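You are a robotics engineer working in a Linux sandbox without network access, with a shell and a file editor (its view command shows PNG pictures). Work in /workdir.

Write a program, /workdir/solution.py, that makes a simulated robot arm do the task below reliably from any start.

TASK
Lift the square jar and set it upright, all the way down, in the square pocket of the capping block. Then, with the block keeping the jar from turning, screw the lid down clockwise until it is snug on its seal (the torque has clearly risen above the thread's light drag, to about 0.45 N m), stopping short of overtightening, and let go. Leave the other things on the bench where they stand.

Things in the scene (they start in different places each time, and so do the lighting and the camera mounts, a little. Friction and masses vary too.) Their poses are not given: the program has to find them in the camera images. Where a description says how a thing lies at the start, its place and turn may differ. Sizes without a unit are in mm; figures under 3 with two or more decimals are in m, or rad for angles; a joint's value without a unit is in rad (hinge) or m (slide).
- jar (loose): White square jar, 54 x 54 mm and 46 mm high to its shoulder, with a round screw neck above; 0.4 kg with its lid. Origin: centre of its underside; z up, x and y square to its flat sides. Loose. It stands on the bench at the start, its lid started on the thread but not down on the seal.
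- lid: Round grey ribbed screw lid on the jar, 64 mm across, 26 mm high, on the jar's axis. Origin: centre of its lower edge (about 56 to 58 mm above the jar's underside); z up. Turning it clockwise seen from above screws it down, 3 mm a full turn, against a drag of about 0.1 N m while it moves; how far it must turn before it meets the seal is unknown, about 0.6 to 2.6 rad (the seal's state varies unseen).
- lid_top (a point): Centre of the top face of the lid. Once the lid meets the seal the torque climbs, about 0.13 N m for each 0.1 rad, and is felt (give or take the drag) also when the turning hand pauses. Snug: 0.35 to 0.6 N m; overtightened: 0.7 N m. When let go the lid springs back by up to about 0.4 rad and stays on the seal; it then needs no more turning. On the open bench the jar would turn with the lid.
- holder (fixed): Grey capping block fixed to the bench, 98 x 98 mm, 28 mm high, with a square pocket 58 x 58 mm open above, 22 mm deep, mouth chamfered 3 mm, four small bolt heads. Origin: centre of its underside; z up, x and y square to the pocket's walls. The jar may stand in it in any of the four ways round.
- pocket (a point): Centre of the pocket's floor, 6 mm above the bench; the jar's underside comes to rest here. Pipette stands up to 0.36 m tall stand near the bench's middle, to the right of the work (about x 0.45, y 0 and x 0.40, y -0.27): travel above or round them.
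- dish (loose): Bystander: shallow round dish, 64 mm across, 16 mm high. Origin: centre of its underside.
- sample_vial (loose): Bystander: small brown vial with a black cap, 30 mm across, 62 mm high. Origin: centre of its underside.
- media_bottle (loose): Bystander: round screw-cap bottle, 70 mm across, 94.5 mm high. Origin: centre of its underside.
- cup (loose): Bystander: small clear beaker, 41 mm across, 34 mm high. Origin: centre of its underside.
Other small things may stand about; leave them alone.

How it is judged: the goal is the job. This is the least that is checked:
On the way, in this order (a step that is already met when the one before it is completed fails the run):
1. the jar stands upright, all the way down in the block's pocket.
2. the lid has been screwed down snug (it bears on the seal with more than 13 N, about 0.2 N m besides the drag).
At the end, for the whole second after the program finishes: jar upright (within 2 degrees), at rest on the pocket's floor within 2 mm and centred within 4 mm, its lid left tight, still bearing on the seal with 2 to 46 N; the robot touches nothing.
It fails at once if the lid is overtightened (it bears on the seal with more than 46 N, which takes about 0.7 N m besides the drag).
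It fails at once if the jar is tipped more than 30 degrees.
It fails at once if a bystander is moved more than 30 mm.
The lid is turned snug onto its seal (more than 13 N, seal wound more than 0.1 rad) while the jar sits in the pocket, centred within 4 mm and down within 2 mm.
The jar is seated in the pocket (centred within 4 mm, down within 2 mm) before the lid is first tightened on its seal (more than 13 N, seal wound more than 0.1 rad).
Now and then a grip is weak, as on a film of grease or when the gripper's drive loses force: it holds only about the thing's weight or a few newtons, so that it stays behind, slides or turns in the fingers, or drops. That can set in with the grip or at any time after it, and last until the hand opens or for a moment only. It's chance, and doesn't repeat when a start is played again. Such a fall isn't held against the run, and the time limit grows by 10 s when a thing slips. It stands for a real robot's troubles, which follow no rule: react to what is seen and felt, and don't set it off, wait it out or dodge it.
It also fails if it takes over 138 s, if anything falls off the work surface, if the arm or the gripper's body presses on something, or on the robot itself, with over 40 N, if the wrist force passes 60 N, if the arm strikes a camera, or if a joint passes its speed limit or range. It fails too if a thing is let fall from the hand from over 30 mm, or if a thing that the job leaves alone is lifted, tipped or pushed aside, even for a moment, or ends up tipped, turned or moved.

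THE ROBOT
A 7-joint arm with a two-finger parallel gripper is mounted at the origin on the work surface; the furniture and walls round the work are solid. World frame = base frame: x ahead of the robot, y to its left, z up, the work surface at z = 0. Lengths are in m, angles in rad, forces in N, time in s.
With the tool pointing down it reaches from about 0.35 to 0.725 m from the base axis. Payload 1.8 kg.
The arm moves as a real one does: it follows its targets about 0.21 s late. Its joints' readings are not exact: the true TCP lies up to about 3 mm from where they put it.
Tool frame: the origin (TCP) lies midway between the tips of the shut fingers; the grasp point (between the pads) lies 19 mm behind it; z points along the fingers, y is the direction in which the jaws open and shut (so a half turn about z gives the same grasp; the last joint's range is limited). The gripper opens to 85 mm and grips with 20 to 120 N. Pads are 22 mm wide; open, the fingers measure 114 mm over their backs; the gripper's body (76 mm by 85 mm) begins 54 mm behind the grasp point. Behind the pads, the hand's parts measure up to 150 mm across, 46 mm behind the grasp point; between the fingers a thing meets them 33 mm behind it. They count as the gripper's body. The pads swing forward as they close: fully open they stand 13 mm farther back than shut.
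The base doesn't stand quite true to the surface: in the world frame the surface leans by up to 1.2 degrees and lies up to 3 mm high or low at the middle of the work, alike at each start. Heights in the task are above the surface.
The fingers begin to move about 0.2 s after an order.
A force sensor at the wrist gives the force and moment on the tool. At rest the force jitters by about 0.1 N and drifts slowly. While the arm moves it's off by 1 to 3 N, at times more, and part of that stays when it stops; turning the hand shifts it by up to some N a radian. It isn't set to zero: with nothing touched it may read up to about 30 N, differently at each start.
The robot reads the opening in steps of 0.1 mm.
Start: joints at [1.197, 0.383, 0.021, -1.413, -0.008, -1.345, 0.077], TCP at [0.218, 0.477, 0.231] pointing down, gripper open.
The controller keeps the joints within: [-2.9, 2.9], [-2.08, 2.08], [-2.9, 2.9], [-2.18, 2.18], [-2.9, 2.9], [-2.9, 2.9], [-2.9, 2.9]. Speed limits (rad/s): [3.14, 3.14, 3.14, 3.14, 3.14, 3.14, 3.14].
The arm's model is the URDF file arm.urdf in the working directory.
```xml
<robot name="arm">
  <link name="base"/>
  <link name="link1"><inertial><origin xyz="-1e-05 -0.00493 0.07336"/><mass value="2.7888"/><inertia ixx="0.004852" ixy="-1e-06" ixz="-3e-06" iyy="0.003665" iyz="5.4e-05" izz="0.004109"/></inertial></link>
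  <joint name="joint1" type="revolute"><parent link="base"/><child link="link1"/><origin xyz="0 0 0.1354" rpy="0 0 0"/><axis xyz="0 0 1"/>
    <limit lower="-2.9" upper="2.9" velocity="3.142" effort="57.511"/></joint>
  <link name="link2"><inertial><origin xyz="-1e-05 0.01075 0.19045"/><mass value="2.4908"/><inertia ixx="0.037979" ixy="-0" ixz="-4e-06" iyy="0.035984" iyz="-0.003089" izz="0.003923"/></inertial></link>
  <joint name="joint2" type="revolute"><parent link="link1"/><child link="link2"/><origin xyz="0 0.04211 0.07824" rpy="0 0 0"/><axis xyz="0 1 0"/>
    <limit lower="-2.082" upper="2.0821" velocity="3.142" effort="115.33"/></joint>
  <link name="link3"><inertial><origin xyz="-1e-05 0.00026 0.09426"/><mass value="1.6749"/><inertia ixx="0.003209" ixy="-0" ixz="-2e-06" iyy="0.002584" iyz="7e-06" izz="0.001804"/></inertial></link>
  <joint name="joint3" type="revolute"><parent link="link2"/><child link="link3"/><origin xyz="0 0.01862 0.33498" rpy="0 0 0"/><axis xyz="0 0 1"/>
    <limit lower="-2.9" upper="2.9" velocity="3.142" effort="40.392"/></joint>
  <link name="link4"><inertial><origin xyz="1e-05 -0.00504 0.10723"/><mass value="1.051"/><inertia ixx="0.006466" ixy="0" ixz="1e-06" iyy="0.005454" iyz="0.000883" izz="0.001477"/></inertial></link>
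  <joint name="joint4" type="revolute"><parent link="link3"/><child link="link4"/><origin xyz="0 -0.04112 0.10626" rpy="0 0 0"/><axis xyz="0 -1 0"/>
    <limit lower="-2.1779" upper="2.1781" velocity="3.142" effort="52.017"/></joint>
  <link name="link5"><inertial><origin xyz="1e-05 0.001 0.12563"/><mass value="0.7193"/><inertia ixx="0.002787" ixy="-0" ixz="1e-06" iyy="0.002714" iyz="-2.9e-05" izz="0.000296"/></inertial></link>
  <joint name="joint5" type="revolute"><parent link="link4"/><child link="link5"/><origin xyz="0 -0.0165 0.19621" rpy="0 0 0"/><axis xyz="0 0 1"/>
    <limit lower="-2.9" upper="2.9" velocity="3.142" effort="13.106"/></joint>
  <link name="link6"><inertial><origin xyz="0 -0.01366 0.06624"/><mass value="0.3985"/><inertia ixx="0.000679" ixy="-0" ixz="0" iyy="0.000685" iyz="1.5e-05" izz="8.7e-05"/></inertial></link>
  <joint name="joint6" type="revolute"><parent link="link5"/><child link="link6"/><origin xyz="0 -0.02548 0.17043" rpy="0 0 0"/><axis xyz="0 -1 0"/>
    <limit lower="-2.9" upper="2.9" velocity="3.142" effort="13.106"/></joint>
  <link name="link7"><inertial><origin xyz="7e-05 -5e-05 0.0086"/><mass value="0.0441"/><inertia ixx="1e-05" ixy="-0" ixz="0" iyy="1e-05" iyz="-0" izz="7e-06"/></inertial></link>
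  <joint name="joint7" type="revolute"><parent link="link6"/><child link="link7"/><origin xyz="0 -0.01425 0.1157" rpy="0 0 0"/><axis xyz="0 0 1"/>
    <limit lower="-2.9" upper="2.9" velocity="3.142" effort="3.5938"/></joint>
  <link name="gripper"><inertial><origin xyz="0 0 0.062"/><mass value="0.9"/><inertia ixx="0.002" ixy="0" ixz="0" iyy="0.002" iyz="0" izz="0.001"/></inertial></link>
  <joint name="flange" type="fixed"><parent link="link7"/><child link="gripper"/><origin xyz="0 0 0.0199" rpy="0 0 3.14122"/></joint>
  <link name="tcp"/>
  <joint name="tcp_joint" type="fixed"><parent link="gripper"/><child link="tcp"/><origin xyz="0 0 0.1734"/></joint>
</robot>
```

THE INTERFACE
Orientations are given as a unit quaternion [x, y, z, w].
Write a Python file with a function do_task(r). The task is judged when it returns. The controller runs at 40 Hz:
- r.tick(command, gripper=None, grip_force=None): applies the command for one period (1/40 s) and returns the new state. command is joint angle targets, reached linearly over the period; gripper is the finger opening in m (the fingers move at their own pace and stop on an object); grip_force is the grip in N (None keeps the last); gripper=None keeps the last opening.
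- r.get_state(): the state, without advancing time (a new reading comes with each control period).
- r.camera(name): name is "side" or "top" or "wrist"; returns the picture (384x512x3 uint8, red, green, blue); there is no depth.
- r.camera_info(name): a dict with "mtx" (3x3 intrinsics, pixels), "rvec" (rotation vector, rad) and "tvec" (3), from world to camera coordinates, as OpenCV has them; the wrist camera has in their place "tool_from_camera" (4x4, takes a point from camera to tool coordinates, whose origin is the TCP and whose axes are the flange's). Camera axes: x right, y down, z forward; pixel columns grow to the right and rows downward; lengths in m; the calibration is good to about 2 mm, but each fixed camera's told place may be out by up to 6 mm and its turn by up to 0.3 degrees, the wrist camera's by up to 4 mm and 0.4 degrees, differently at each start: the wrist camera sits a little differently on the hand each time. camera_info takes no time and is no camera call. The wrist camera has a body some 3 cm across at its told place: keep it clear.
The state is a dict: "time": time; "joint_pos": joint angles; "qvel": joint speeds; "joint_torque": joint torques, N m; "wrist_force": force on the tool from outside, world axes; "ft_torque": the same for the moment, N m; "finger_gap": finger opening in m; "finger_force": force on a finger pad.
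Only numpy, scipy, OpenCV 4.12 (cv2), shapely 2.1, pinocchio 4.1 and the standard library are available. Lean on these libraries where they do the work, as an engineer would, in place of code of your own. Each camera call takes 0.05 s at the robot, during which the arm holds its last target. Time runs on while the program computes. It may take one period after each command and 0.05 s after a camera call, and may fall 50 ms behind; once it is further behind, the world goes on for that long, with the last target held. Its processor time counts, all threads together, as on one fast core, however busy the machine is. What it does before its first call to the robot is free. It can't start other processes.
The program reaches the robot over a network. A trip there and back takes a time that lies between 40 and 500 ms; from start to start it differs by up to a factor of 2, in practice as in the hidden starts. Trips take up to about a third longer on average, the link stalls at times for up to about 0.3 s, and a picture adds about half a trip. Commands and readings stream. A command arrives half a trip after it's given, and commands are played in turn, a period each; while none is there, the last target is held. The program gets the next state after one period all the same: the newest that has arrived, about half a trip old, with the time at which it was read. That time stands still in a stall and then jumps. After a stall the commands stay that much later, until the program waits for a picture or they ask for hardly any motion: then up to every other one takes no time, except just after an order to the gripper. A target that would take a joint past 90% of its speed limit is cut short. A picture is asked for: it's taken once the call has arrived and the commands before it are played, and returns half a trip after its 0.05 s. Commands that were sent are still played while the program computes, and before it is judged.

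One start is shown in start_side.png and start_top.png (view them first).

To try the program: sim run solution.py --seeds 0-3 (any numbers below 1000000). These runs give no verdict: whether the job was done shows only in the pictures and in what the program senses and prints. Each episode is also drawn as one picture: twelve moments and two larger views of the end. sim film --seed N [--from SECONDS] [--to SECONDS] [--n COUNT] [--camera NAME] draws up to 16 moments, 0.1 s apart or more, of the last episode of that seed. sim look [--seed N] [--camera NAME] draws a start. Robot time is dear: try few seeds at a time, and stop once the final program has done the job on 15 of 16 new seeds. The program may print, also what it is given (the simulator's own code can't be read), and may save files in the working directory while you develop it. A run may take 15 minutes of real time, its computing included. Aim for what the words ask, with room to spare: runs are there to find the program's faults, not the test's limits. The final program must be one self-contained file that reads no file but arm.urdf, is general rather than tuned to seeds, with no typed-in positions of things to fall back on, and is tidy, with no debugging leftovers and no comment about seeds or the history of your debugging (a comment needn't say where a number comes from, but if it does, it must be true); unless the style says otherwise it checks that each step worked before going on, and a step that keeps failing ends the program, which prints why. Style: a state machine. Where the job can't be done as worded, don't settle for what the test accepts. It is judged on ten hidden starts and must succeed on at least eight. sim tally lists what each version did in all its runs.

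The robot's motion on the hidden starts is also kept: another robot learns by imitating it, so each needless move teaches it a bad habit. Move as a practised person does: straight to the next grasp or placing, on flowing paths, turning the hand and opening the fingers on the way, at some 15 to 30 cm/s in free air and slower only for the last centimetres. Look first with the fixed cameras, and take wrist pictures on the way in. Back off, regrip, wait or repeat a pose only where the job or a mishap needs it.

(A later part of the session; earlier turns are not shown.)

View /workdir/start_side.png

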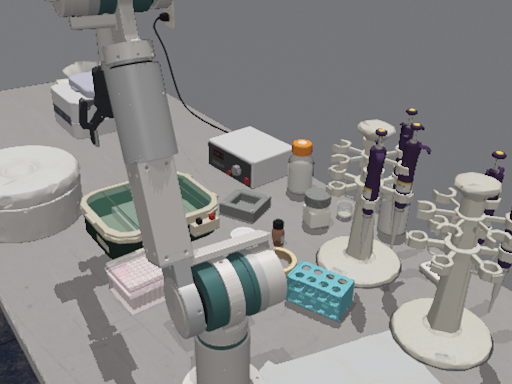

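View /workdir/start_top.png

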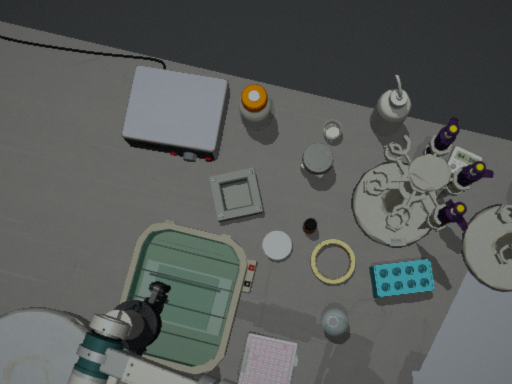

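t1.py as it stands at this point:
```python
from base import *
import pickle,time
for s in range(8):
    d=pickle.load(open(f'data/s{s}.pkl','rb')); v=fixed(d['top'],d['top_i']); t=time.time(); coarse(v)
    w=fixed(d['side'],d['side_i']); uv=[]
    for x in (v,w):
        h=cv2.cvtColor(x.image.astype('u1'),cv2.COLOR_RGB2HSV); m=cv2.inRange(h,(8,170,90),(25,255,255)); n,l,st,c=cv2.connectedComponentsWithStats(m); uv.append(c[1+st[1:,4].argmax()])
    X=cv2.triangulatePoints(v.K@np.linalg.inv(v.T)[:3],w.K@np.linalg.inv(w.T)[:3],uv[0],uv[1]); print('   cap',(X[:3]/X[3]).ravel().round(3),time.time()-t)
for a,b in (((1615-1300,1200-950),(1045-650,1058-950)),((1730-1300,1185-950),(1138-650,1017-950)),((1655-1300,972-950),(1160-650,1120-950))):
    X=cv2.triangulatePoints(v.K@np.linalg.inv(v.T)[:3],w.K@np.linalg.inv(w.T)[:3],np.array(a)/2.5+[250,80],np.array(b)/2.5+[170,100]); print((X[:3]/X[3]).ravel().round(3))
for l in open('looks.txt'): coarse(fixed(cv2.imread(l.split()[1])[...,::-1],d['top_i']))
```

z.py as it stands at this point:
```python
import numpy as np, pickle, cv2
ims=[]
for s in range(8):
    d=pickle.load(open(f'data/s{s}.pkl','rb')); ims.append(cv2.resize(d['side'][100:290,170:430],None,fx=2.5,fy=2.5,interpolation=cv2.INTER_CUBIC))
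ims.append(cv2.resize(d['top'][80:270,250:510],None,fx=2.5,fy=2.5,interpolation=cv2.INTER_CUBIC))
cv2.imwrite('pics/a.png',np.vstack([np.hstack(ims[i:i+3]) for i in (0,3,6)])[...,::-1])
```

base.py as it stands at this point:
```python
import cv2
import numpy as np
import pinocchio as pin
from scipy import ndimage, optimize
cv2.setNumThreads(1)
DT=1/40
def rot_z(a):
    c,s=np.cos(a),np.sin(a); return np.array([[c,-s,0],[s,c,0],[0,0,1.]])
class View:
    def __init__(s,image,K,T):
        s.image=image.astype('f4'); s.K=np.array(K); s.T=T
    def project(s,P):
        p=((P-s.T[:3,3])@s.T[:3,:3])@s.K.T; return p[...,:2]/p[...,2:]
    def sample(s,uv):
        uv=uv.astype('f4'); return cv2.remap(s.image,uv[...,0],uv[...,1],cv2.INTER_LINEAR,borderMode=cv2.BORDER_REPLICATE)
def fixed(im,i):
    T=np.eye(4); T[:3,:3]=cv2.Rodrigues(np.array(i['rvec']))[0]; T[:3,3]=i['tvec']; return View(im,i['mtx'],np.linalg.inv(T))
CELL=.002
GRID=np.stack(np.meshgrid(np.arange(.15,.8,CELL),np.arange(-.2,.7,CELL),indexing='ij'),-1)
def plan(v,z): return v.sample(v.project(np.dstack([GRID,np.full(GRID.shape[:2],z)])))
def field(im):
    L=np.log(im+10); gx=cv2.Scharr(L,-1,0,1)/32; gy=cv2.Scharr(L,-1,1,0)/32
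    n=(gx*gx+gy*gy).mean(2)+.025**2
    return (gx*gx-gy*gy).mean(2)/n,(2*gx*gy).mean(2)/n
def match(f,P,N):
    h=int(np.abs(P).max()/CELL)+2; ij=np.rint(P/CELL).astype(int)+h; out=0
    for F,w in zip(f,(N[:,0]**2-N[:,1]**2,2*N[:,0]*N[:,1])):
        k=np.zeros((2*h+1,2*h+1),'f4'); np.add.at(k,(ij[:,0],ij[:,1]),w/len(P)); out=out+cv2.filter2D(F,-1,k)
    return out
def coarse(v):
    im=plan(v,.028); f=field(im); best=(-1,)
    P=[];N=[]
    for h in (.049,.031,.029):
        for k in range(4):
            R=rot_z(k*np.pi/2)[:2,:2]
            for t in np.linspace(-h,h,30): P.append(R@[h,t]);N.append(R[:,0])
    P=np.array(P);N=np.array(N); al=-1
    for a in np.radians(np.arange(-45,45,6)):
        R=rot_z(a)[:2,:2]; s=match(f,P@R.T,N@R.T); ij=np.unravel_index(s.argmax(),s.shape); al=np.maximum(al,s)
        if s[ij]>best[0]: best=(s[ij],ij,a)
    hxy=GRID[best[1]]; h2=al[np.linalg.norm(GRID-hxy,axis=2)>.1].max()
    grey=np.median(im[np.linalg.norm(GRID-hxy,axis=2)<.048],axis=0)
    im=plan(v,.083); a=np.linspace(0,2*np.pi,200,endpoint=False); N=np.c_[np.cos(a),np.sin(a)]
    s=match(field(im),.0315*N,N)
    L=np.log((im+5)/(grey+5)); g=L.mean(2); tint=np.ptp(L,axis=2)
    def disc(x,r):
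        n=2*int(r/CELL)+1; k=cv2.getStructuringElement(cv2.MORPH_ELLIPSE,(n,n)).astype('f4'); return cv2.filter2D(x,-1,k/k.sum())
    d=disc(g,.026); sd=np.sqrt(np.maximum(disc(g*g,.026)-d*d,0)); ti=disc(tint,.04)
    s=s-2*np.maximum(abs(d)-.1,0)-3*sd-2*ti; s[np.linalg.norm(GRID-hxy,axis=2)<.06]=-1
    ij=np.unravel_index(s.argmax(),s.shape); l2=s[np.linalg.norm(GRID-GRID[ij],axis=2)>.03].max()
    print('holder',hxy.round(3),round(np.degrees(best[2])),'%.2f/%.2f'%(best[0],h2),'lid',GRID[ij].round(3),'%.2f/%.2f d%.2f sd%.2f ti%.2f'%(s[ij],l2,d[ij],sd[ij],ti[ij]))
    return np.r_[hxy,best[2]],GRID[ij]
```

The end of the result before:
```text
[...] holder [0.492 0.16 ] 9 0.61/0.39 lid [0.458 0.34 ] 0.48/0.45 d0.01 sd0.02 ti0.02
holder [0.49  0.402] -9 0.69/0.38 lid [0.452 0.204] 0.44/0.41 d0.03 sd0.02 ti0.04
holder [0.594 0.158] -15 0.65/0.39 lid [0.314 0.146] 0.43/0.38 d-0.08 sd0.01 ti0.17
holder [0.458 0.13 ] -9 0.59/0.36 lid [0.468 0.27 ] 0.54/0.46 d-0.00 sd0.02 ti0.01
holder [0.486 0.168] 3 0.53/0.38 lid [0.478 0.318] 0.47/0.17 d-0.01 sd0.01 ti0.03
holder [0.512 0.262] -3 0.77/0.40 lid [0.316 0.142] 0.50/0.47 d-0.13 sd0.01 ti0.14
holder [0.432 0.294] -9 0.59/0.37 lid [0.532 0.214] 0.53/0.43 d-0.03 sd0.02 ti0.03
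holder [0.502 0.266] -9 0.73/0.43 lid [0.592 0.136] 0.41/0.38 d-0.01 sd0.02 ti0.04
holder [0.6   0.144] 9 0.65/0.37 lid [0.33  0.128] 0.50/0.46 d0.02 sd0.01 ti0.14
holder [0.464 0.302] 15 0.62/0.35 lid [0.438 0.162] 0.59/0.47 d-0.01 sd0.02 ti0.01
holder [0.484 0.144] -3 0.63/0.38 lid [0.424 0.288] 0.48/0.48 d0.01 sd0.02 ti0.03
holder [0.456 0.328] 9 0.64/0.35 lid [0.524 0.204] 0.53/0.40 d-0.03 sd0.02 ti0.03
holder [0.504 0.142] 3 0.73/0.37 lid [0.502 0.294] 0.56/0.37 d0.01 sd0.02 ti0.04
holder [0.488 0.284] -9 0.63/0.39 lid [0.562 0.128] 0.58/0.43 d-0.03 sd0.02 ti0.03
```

```bash
cd /workdir; sed -i 's/ti=disc(tint,.04)/ti=np.sqrt(np.maximum(disc(tint**2,.04),0))/; s/-3\*sd-2\*ti/-3*sd-4*np.maximum(ti-.06,0)/' base.py; python3 t1.py | grep holder | cut -d'l' -f3
cat base.py > probe2.py; cat >> probe2.py <<'E'
import pickle
M=pin.buildModelFromUrdf('arm.urdf');D=M.createData();F=M.getFrameId('tcp')
def fk(q): pin.framesForwardKinematics(M,D,q); return D.oMf[F].homogeneous.copy()
def ik(p,q):
    R=rot_z(p[3])@np.diag([1.,-1,-1]); q=q.copy(); fr=[0,1,3,4,5,6]
    for _ in range(4):
        T=fk(q); e=np.r_[p[:3]-T[:3,3],pin.log3(R@T[:3,:3].T)]
        J=pin.computeFrameJacobian(M,D,q,F,pin.LOCAL_WORLD_ALIGNED); q[fr]+=np.linalg.solve(J[:,fr],e)
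    return q
def do_task(r):
    s=r.get_state(); q=s['joint_pos']; T=fk(q); p=np.r_[T[:3,3],np.arctan2(T[1,0],T[0,0])]
    d={'w':[],'log':[],'wi':r.camera_info('wrist')}
    h,j=coarse(fixed(r.camera('top'),r.camera_info('top'))); d['h']=h; d['j']=j
    m=(h[:2]+j)/2
    for g in ([j[0]-.06,max(j[1]+.02,h[1]-.04),.18,2.],[j[0],j[1],.16,1.6],[h[0],h[1],.16,2.85],[h[0],h[1],.16,.3]):
        g=np.array(g); n=int(40*max(1,np.linalg.norm(g[:3]-p[:3])/.18,abs(g[3]-p[3])/1.2))
        for k in range(1,n+1):
            u=k/n; x=p+(g-p)*(10*u**3-15*u**4+6*u**5); q=ik(x,q); d['log'].append((q,x,r.tick(q)))
        p=g
        for k in range(24): d['log'].append((q,x,r.tick(q)))
        im=r.camera('wrist'); s=r.get_state(); d['w'].append((im,fk(s['joint_pos']),s)); print(g,fk(s['joint_pos'])[:3,3]-g[:3],s['joint_pos']-q,s['wrist_force'],s['ft_torque'])
    n='data/q_%08.5f.pkl'%abs(r.camera_info('top')['tvec'][0]); print(n); pickle.dump(d,open(n,'wb'))
np.set_printoptions(precision=4,suppress=True,linewidth=250)
E
sim run probe2.py --seeds 2-5 | tee p2.log; i=2; for f in $(grep -o "data/q_.*pkl" p2.log); do mv $f data/w$i.pkl; i=$((i+1)); done
python3 - <<'E'
import pickle,cv2,numpy as np
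cv2.imwrite('pics/a.png',np.vstack([np.hstack([w[0] for w in pickle.load(open(f'data/w{s}.pkl','rb'))['w']]) for s in range(2,6)])[...,::-1])
E
```

View /workdir/pics/a.png

```text
id [0.468 0.418] 0.58/0.23 d0.06 sd0.02 ti0.04
id [0.538 0.158] 0.57/0.14 d-0.00 sd0.01 ti0.05
id [0.546 0.302] 0.57/0.24 d0.03 sd0.02 ti0.02
id [0.566 0.178] 0.56/0.17 d-0.04 sd0.03 ti0.03
id [0.512 0.316] 0.56/0.20 d-0.01 sd0.03 ti0.04
id [0.626 0.17 ] 0.51/0.26 d-0.06 sd0.02 ti0.02
id [0.48  0.402] 0.57/0.34 d-0.01 sd0.02 ti0.05
id [0.502 0.216] 0.57/0.18 d-0.02 sd0.02 ti0.04
id [0.452 0.268] 0.51/0.23 d0.04 sd0.02 ti0.03
id [0.42  0.252] 0.46/0.22 d0.21 sd0.02 ti0.06
id [0.53  0.204] 0.49/0.20 d-0.02 sd0.03 ti0.04
id [0.5   0.182] 0.53/0.23 d0.01 sd0.02 ti0.03
id [0.516 0.15 ] 0.59/0.17 d-0.01 sd0.01 ti0.05
id [0.576 0.276] 0.53/0.40 d-0.04 sd0.02 ti0.03
id [0.476 0.146] 0.47/0.22 d0.01 sd0.02 ti0.03
id [0.466 0.344] 0.58/0.23 d0.04 sd0.02 ti0.03
id [0.524 0.192] 0.47/0.21 d-0.02 sd0.02 ti0.05
id [0.548 0.228] 0.60/0.23 d-0.03 sd0.02 ti0.02
id [0.536 0.202] 0.58/0.30 d-0.00 sd0.03 ti0.04
id [0.494 0.282] 0.55/0.26 d-0.01 sd0.02 ti0.01
id [0.502 0.162] 0.61/0.25 d-0.04 sd0.02 ti0.04
id [0.556 0.28 ] 0.44/0.25 d0.04 sd0.02 ti0.03
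id [0.442 0.154] 0.57/0.51 d0.00 sd0.02 ti0.05
id [0.518 0.276] 0.65/0.24 d0.08 sd0.01 ti0.02
id [0.458 0.34 ] 0.52/0.23 d0.01 sd0.02 ti0.03
id [0.452 0.204] 0.51/0.24 d0.03 sd0.02 ti0.05
id [0.438 0.366] 0.43/0.22 d-0.02 sd0.02 ti0.03
id [0.468 0.27 ] 0.57/0.24 d-0.00 sd0.02 ti0.02
id [0.478 0.318] 0.52/0.24 d-0.01 sd0.01 ti0.03
id [0.618 0.174] 0.49/0.31 d-0.02 sd0.04 ti0.02
id [0.532 0.214] 0.58/0.24 d-0.03 sd0.02 ti0.04
id [0.592 0.136] 0.49/0.13 d-0.01 sd0.02 ti0.05
id [0.474 0.348] 0.50/0.23 d0.03 sd0.02 ti0.03
id [0.438 0.162] 0.62/0.26 d-0.01 sd0.02 ti0.02
id [0.424 0.288] 0.54/0.21 d0.01 sd0.02 ti0.04
id [0.524 0.204] 0.59/0.19 d-0.03 sd0.02 ti0.05
id [0.502 0.294] 0.64/0.14 d0.01 sd0.02 ti0.06
id [0.562 0.128] 0.63/0.23 d-0.03 sd0.02 ti0.04
seed 2: ran (12.22 s, 0.31 s of it while the program computed)
  peaks (forces smoothed over 0.04 s; joint_speed as a share of its limit): {'wrist_N': 1.36, 'joint_speed': 0.77}
  printed:
    holder [0.506 0.174] -15 0.70/0.42 lid [0.546 0.302] 0.57/0.24 d0.03 sd0.02 ti0.02
    [0.486 0.322 0.18  2.   ] [-0.0005  0.0004 -0.0001] [ 0.0008 -0.      0.0007 -0.0005 -0.0008 -0.0003 -0.0007] [ 0.2768 -0.1487 -6.4507] [-0.0477  0.099  -0.0004]
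    [0.546 0.302 0.16  1.6  ] [-0.0008  0.0006  0.0001] [ 0.0023 -0.0001 -0.0006 -0.     -0.0009 -0.0013  0.0006] [-0.697  -0.8826 -5.7983] [-0.0085  0.0906 -0.0055]
    [0.506 0.174 0.16  2.85 ] [-0.0002  0.0007  0.    ] [ 0.0014  0.0001  0.      0.0002 -0.     -0.0001 -0.0008] [-1.568   1.2186 -6.7502] [-0.104   0.0426  0.0293]
    [0.506 0.174 0.16  0.3  ] [-0.0001 -0.0001 -0.0002] [-0.0001  0.0001  0.     -0.0004  0.      0.0001  0.0014] [-1.608  -2.9082 -6.3702] [ 0.1163  0.0179 -0.0352]
    data/q_00.28270.pkl
seed 3: ran (12.82 s, 0.32 s of it while the program computed)
  peaks (forces smoothed over 0.04 s; joint_speed as a share of its limit): {'wrist_N': 1.6, 'joint_speed': 0.72}
  printed:
    holder [0.502 0.3  ] 3 0.74/0.38 lid [0.566 0.178] 0.56/0.17 d-0.04 sd0.03 ti0.03
    [0.506 0.26  0.18  2.   ] [-0.0004  0.0003 -0.    ] [ 0.0009 -0.0002  0.0006 -0.0003 -0.001  -0.0004 -0.0006] [ 0.4875  0.3647 -0.3738] [-0.0081  0.0077 -0.0066]
    [0.566 0.178 0.16  1.6  ] [-0.0004  0.0009  0.    ] [ 0.0017 -0.0001 -0.0001 -0.0001  0.     -0.0003  0.0003] [ 1.2939  0.6512 -0.7423] [-0.0065  0.0129 -0.0151]
    [0.502 0.3   0.16  2.85 ] [-0.0001  0.0006 -0.    ] [-0.0002  0.0001  0.001   0.0003  0.0003  0.0001 -0.0003] [-0.4553 -0.3239 -0.3831] [-0.0043  0.0273  0.0091]
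    [0.502 0.3   0.16  0.3  ] [-0.0001  0.      0.    ] [ 0.     -0.      0.0001  0.      0.     -0.0003  0.0008] [ 2.371  -1.3521 -0.611 ] [-0.0225 -0.0147 -0.0108]
    data/q_00.27464.pkl
seed 4: ran (13.85 s, 0.31 s of it while the program computed)
  peaks (forces smoothed over 0.04 s; joint_speed as a share of its limit): {'wrist_N': 1.58, 'joint_speed': 0.8}
  printed:
    holder [0.482 0.156] -15 0.63/0.39 lid [0.512 0.316] 0.56/0.20 d-0.01 sd0.03 ti0.04
    [0.452 0.336 0.18  2.   ] [-0.0003  0.0003  0.    ] [ 0.0001 -0.      0.0008  0.0001 -0.0002 -0.0003 -0.0007] [-1.9649 -1.987  -2.0347] [-0.0579  0.0993 -0.0346]
    [0.512 0.316 0.16  1.6  ] [-0.0002 -0.0003  0.    ] [ 0.0004 -0.     -0.0006 -0.0001 -0.0002 -0.001   0.0005] [-3.9444 -2.0926 -2.0805] [-0.0598  0.1399 -0.0497]
    [0.482 0.156 0.16  2.85 ] [0.0001 0.0007 0.    ] [ 0.0008  0.0003  0.0007  0.0006 -0.0004 -0.0001 -0.0008] [ 1.5294 -1.6364 -1.9494] [-0.0632 -0.0072 -0.0196]
    [0.482 0.156 0.16  0.3  ] [-0.0001 -0.      0.    ] [ 0.     -0.0002  0.     -0.0003 -0.0001  0.0001  0.0012] [-5.3291  2.9994 -2.1177] [ 0.1058  0.1651 -0.0685]
    data/q_00.27408.pkl
seed 5: ran (13.47 s, 0.31 s of it while the program computed)
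  peaks (forces smoothed over 0.04 s; joint_speed as a share of its limit): {'wrist_N': 1.96, 'joint_speed': 0.72}
  printed:
    holder [0.452 0.34 ] -9 0.67/0.37 lid [0.626 0.17 ] 0.51/0.26 d-0.06 sd0.02 ti0.02
    [0.566 0.3   0.18  2.   ] [-0.0006  0.0009 -0.0002] [ 0.0007 -0.      0.0009 -0.0002  0.0007  0.     -0.0005] [-1.6771 -7.4216 -1.4096] [-0.4108  0.0898  0.111 ]
    [0.626 0.17  0.16  1.6  ] [-0.0002  0.0005 -0.    ] [ 0.0006 -0.0001  0.0002 -0.0002  0.0002 -0.0001  0.0001] [-0.9468 -5.808  -1.9577] [-0.3358  0.0066  0.1705]
    [0.452 0.34  0.16  2.85 ] [-0.0001  0.0003 -0.    ] [-0.0003  0.0001  0.0009  0.0001 -0.0001 -0.     -0.0002] [ -0.7353 -10.0526  -1.6561] [-0.5666  0.0819 -0.1596]
    [0.452 0.34  0.16  0.3  ] [-0.  0.  0.] [ 0.     -0.      0.      0.      0.0001 -0.      0.001 ] [ 3.8866 -5.2361 -1.4523] [-0.3421 -0.2544  0.0716]
    data/q_00.27457.pkl
seed 2 drawn, picture: /workdir/pics/film_12_2.png
seed 3 drawn, picture: /workdir/pics/film_12_3.png
seed 4 drawn, picture: /workdir/pics/film_12_4.png
seed 5 drawn, picture: /workdir/pics/film_12_5.png
4 run
```

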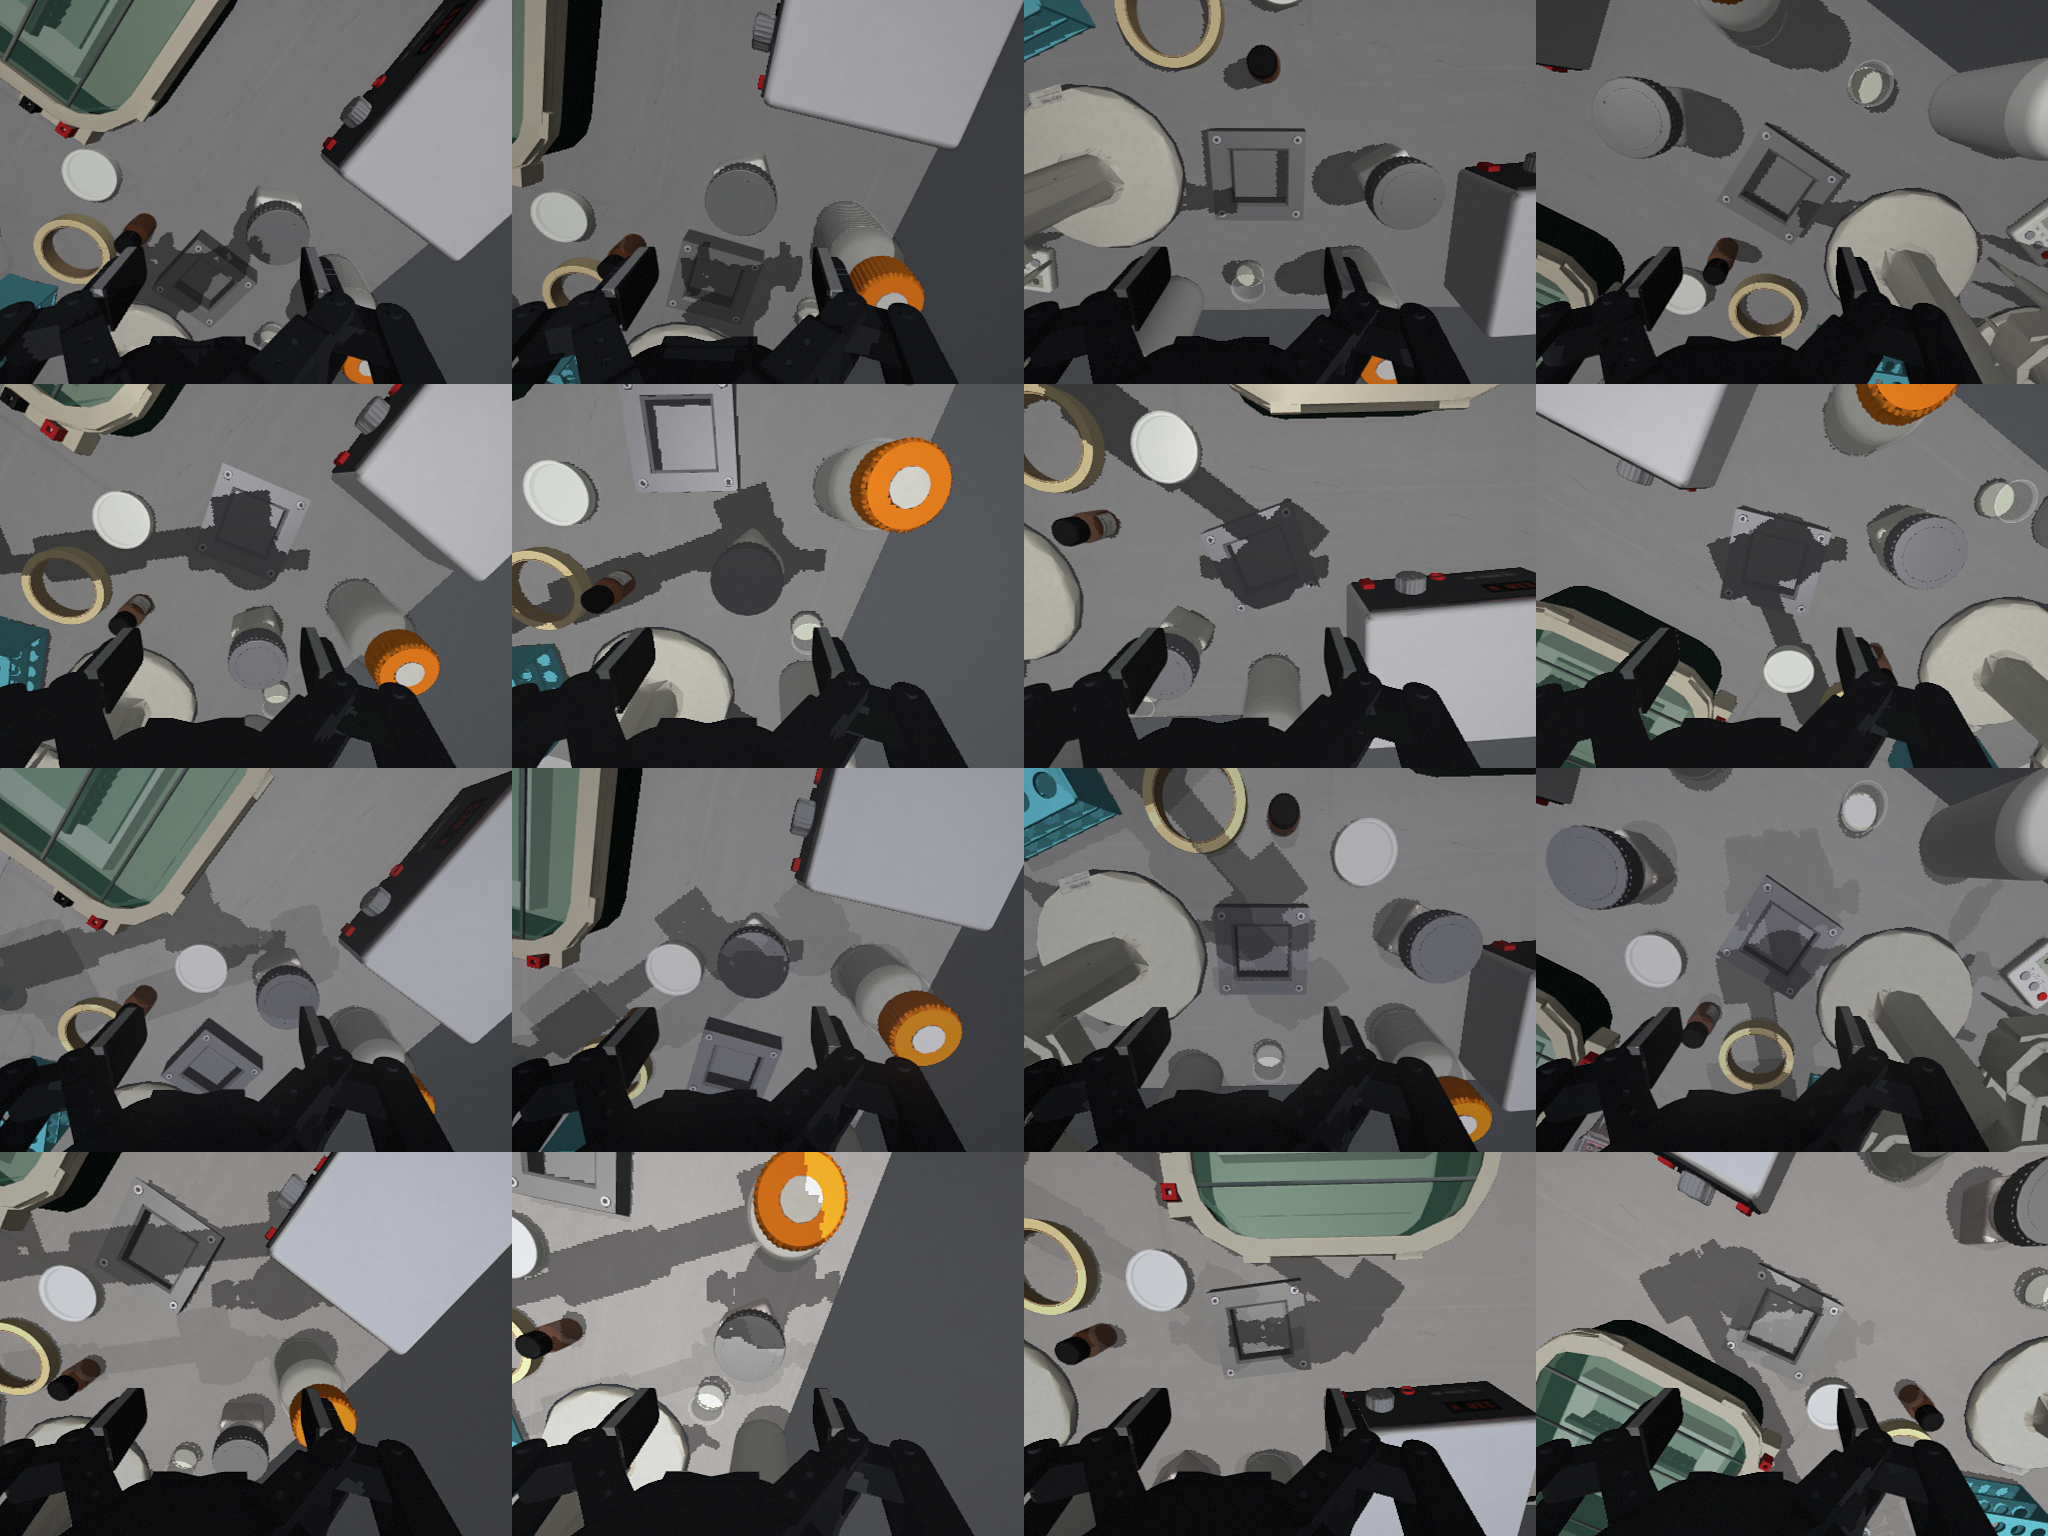

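```bash
cd /workdir; cat > z2.py <<'E'
from base import *
import pickle
rows=[]
def crop(v,P,h,g=1.4):
    u=v.project(np.array(P)); return np.clip(cv2.resize(cv2.getRectSubPix(v.image,(2*h+1,2*h+1),tuple(np.rint(u))),(400,400),interpolation=cv2.INTER_NEAREST)*g,0,255).astype('u1')
for s in range(2,6):
    d=pickle.load(open(f'data/w{s}.pkl','rb')); V=[View(w[0],d['wi']['mtx'],w[1]@d['wi']['tool_from_camera']) for w in d['w']]
    t=View(d['w'][1][0],d['wi']['mtx'],d['wi']['tool_from_camera'])
    rows.append(np.hstack([crop(V[0],[*d['j'],.05],50),crop(V[2],[*d['j'],.05],55),crop(V[2],[*d['h'][:2],.028],60),crop(t,[0,-.045,-.02],35,2),crop(t,[0,.045,-.02],35,2)]))
cv2.imwrite('pics/a.png',np.vstack(rows)[...,::-1])
np.set_printoptions(precision=3,suppress=True,linewidth=200)
import probe2
for q,x,s in d['log'][::6]:
    T=probe2.fk(s['joint_pos']); print('%.2f'%s['time'],x,T[:3,3],'%.3f'%np.arctan2(T[1,0],T[0,0]),T[:3,:3].T@s['wrist_force'],T[:3,:3].T@s['ft_torque'],'%.3f'%s['joint_torque'][6])
E
python3 z2.py
```

View /workdir/pics/a.png

```text
0.81 [0.2112 0.4798 0.2265 1.1462] [0.211  0.4799 0.2263] 1.146 [-3.9717  2.5617  1.717 ] [-0.2088 -0.2448 -0.2097] 0.001
0.95 [0.2127 0.479  0.2263 1.15  ] [0.211  0.4799 0.2264] 1.146 [-4.3984  3.0276  1.1074] [-0.2072 -0.2463 -0.2074] 0.005
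1.10 [0.2202 0.4752 0.2253 1.168 ] [0.211  0.4799 0.2263] 1.146 [-4.5341  3.0435  1.2283] [-0.2057 -0.2516 -0.2107] 0.001
1.25 [0.2363 0.467  0.2232 1.2067] [0.211  0.4804 0.225 ] 1.145 [-4.5182  2.4533  1.2216] [-0.2153 -0.2287 -0.2099] 0.098
1.38 [0.2618 0.4541 0.2198 1.268 ] [0.2106 0.4801 0.2244] 1.148 [-4.6123  2.9848  1.5855] [-0.201  -0.2469 -0.2035] -0.103
1.55 [0.2959 0.4369 0.2154 1.35  ] [0.2156 0.4775 0.2246] 1.166 [-4.0994  2.2126  1.5724] [-0.1362 -0.2685 -0.2129] -0.107
1.69 [0.3365 0.4162 0.21   1.4479] [0.2284 0.4712 0.2235] 1.196 [-4.4914  1.9882  1.6219] [-0.1453 -0.2532 -0.2041] -0.105
1.84 [0.381  0.3937 0.2042 1.5549] [0.2502 0.4605 0.222 ] 1.249 [-4.4742  2.2214  1.9535] [-0.129  -0.2859 -0.2136] -0.115
1.98 [0.4261 0.3709 0.1983 1.6633] [0.2785 0.4461 0.2196] 1.318 [-5.4883  1.1838 -0.0665] [-0.1128 -0.2881 -0.2072] -0.114
2.13 [0.4683 0.3495 0.1928 1.765 ] [0.314  0.4251 0.2128] 1.410 [-5.0984  0.3401  1.1535] [-0.0523 -0.3176 -0.199 ] -0.114
2.27 [0.5049 0.331  0.188  1.853 ] [0.3512 0.4058 0.208 ] 1.496 [-6.2251 -0.0505  1.4221] [-0.0791 -0.3259 -0.1801] -0.121
2.42 [0.5334 0.3165 0.1843 1.9215] [0.3929 0.3857 0.2026] 1.598 [-8.5706 -2.2832  2.3574] [ 0.0224 -0.341  -0.1786] -0.110
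2.60 [0.5526 0.3068 0.1818 1.9678] [0.4428 0.361  0.1962] 1.709 [-6.1727 -0.2947  0.5851] [ 0.0631 -0.362  -0.1645] -0.113
2.76 [0.5628 0.3016 0.1804 1.9922] [0.4778 0.3416 0.1915] 1.795 [-6.3488 -2.1515  2.3137] [ 0.1492 -0.3361 -0.1424] -0.104
2.85 [0.5659 0.3001 0.18   1.9997] [0.4967 0.3335 0.1889] 1.849 [-5.5063 -2.742   1.5806] [ 0.1433 -0.3045 -0.131 ] -0.112
3.02 [0.566 0.3   0.18  2.   ] [0.5316 0.3157 0.1845] 1.923 [-6.247  -2.3135  1.3436] [ 0.1658 -0.3093 -0.1194] -0.106
3.12 [0.566 0.3   0.18  2.   ] [0.5458 0.306  0.1831] 1.951 [-8.0918 -3.8256  1.2483] [ 0.1658 -0.4513 -0.108 ] -0.097
3.33 [0.566 0.3   0.18  2.   ] [0.5616 0.2991 0.1808] 1.990 [-6.7832 -4.5269  0.5128] [ 0.2187 -0.3786 -0.0947] -0.111
3.47 [0.566 0.3   0.18  2.   ] [0.5642 0.2999 0.1803] 1.998 [-5.8892 -4.5341  2.1743] [ 0.2131 -0.3377 -0.1046] -0.109
4.21 [0.5662 0.2995 0.1799 1.9985] [0.5657 0.3005 0.1799] 2.002 [-6.2581 -4.1887  1.1426] [ 0.2501 -0.347  -0.0936] 0.016
4.33 [0.5707 0.2897 0.1784 1.9684] [0.5658 0.3003 0.1799] 2.001 [-5.7153 -4.353   1.2016] [ 0.2527 -0.3384 -0.0961] 0.061
4.55 [0.5825 0.2642 0.1745 1.8899] [0.5659 0.3    0.18  ] 2.000 [-6.1011 -4.2729  1.2189] [ 0.2559 -0.3525 -0.1077] 0.111
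4.67 [0.5988 0.2289 0.1691 1.7813] [0.5661 0.2999 0.1801] 2.000 [-6.0875 -4.016   1.2032] [ 0.2465 -0.3489 -0.1125] 0.106
4.82 [0.6141 0.1957 0.164  1.6791] [0.5675 0.2971 0.18  ] 1.987 [-4.7539 -4.2564  2.6608] [ 0.2328 -0.3036 -0.1003] 0.107
4.98 [0.6236 0.1753 0.1608 1.6162] [0.5774 0.2794 0.1781] 1.932 [-4.6854 -4.312   1.8091] [ 0.2061 -0.3142 -0.1173] 0.106
5.14 [0.626  0.17   0.16   1.6001] [0.5919 0.247  0.1732] 1.836 [-5.6745 -1.0229  0.3652] [ 0.1542 -0.3409 -0.1375] 0.105
5.28 [0.626 0.17  0.16  1.6  ] [0.6064 0.2139 0.168 ] 1.738 [-6.6585 -1.2487  1.2925] [ 0.0776 -0.362  -0.155 ] 0.111
5.41 [0.626 0.17  0.16  1.6  ] [0.6161 0.1863 0.1625] 1.660 [-5.3508 -0.1626  2.6698] [ 0.0487 -0.3287 -0.158 ] 0.106
5.58 [0.626 0.17  0.16  1.6  ] [0.6227 0.1715 0.1602] 1.611 [-5.7646  0.1262  2.0042] [-0.003  -0.322  -0.1866] 0.093
5.68 [0.626 0.17  0.16  1.6  ] [0.6249 0.1687 0.1602] 1.602 [-6.5639 -0.4481  1.4309] [ 0.001  -0.3672 -0.1886] 0.100
6.42 [0.6248 0.1712 0.16   1.6086] [0.6258 0.1706 0.16  ] 1.601 [-5.6702 -0.4496  1.783 ] [ 0.0157 -0.3147 -0.1644] 0.077
6.61 [0.6154 0.1803 0.16   1.676 ] [0.6258 0.1702 0.1598] 1.600 [-5.8011 -0.58    1.7844] [ 0.0075 -0.326  -0.176 ] 0.063
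6.75 [0.5941 0.2011 0.16   1.829 ] [0.6259 0.1702 0.1598] 1.600 [-6.1665 -0.3897  1.5176] [ 0.0053 -0.342  -0.176 ] 0.008
6.88 [0.5628 0.2317 0.16   2.0539] [0.6262 0.1704 0.1598] 1.603 [-5.4654 -0.4996  1.585 ] [ 0.0147 -0.3279 -0.1803] -0.099
7.05 [0.527  0.2668 0.16   2.3115] [0.6227 0.1707 0.1583] 1.647 [-7.9503 -0.2935  1.4717] [ 0.0146 -0.4862 -0.1589] -0.097
7.22 [0.4934 0.2995 0.16   2.5524] [0.6036 0.1923 0.1585] 1.781 [-6.813  -2.143   1.0199] [ 0.1026 -0.3676 -0.1454] -0.101
7.34 [0.4684 0.324  0.16   2.7325] [0.5819 0.215  0.1589] 1.939 [-5.7675 -4.5173  0.3341] [ 0.1903 -0.3841 -0.126 ] -0.105
7.50 [0.4551 0.337  0.16   2.8278] [0.5472 0.2506 0.1593] 2.190 [-7.5162 -3.8585  1.0036] [ 0.3021 -0.3156 -0.0584] -0.108
7.66 [0.452  0.34   0.16   2.8499] [0.5096 0.2886 0.1595] 2.456 [-3.3945 -7.6496  1.6197] [ 0.4634 -0.2419  0.0365] -0.104
7.78 [0.452 0.34  0.16  2.85 ] [0.4846 0.3115 0.1595] 2.628 [-3.7556 -8.9869  0.7024] [ 0.5064 -0.1378  0.1019] -0.099
7.92 [0.452 0.34  0.16  2.85 ] [0.4658 0.3294 0.1594] 2.754 [-3.3531 -8.6162  2.0149] [ 0.5451 -0.0439  0.1372] -0.107
8.02 [0.452 0.34  0.16  2.85 ] [0.4589 0.3357 0.1595] 2.808 [-2.3925 -8.1825  1.5895] [ 0.5576 -0.089   0.1493] -0.103
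8.25 [0.452 0.34  0.16  2.85 ] [0.4531 0.3398 0.1597] 2.847 [-1.6625 -9.321   1.3426] [ 0.5675 -0.0699  0.1662] -0.094
8.85 [0.452  0.34   0.16   2.8453] [0.4521 0.34   0.16  ] 2.850 [ -2.1647 -10.149    1.1544] [ 0.5828 -0.0789  0.1621] -0.086
8.99 [0.452  0.34   0.16   2.8049] [0.452 0.34  0.16 ] 2.850 [ -1.9043 -10.0584   1.2128] [ 0.5809 -0.0829  0.1627] -0.072
9.14 [0.452  0.34   0.16   2.7023] [0.452 0.34  0.16 ] 2.850 [ -2.0419 -10.0555   1.422 ] [ 0.5781 -0.0878  0.171 ] -0.032
9.28 [0.452  0.34   0.16   2.5277] [0.452 0.34  0.16 ] 2.847 [-1.7983 -9.9338  1.2912] [ 0.5864 -0.0869  0.1626] 0.096
9.43 [0.452  0.34   0.16   2.2848] [0.452 0.34  0.16 ] 2.817 [-1.6928 -9.5849  1.7132] [ 0.5701 -0.0843  0.1525] 0.102
9.59 [0.452  0.34   0.16   1.9882] [0.452 0.34  0.16 ] 2.739 [-2.3703 -9.8965  0.6193] [ 0.549  -0.1241  0.1242] 0.113
9.75 [0.452  0.34   0.16   1.6593] [0.452 0.34  0.16 ] 2.649 [-3.8989 -9.1341  1.4482] [ 0.5131 -0.1745  0.0958] 0.116
9.90 [0.452  0.34   0.16   1.3238] [0.452  0.3399 0.16  ] 2.480 [-3.4496 -7.0862  1.1144] [ 0.45   -0.2303  0.0358] 0.112
10.02 [0.452 0.34  0.16  1.008] [0.452 0.34  0.16 ] 2.296 [-5.0846 -6.7001  0.5465] [ 0.3753 -0.3094 -0.0337] 0.111
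10.21 [0.452  0.34   0.16   0.7359] [0.452 0.34  0.16 ] 1.924 [-6.1399 -3.3023  1.3604] [ 0.1865 -0.3478 -0.1223] 0.113
10.34 [0.452 0.34  0.16  0.526] [0.452 0.34  0.16 ] 1.633 [-5.3573 -1.6392  0.3925] [ 0.0552 -0.3494 -0.1808] 0.113
10.51 [0.452  0.34   0.16   0.3876] [0.452 0.34  0.16 ] 1.262 [-4.9324  1.1813  1.2468] [-0.1463 -0.247  -0.1961] 0.108
10.65 [0.452  0.34   0.16   0.3184] [0.452 0.34  0.16 ] 0.974 [-2.6037  3.2134  2.2356] [-0.2591 -0.1847 -0.196 ] 0.105
10.80 [0.452  0.34   0.16   0.3003] [0.452  0.3399 0.16  ] 0.714 [-0.5149  5.5259  1.6218] [-0.3235 -0.0718 -0.1619] 0.111
10.95 [0.452 0.34  0.16  0.3  ] [0.452 0.34  0.16 ] 0.515 [0.5983 5.4696 1.2175] [-0.3923  0.0321 -0.1144] 0.115
11.09 [0.452 0.34  0.16  0.3  ] [0.452 0.34  0.16 ] 0.391 [1.7755 5.8815 1.3132] [-0.3935  0.0984 -0.0826] 0.111
11.25 [0.452 0.34  0.16  0.3  ] [0.452 0.34  0.16 ] 0.319 [1.9277 5.9708 1.3358] [-0.4216  0.1321 -0.0788] 0.108
11.41 [0.452 0.34  0.16  0.3  ] [0.452 0.34  0.16 ] 0.301 [2.2919 5.9217 1.3878] [-0.4157  0.147  -0.0588] 0.106
```

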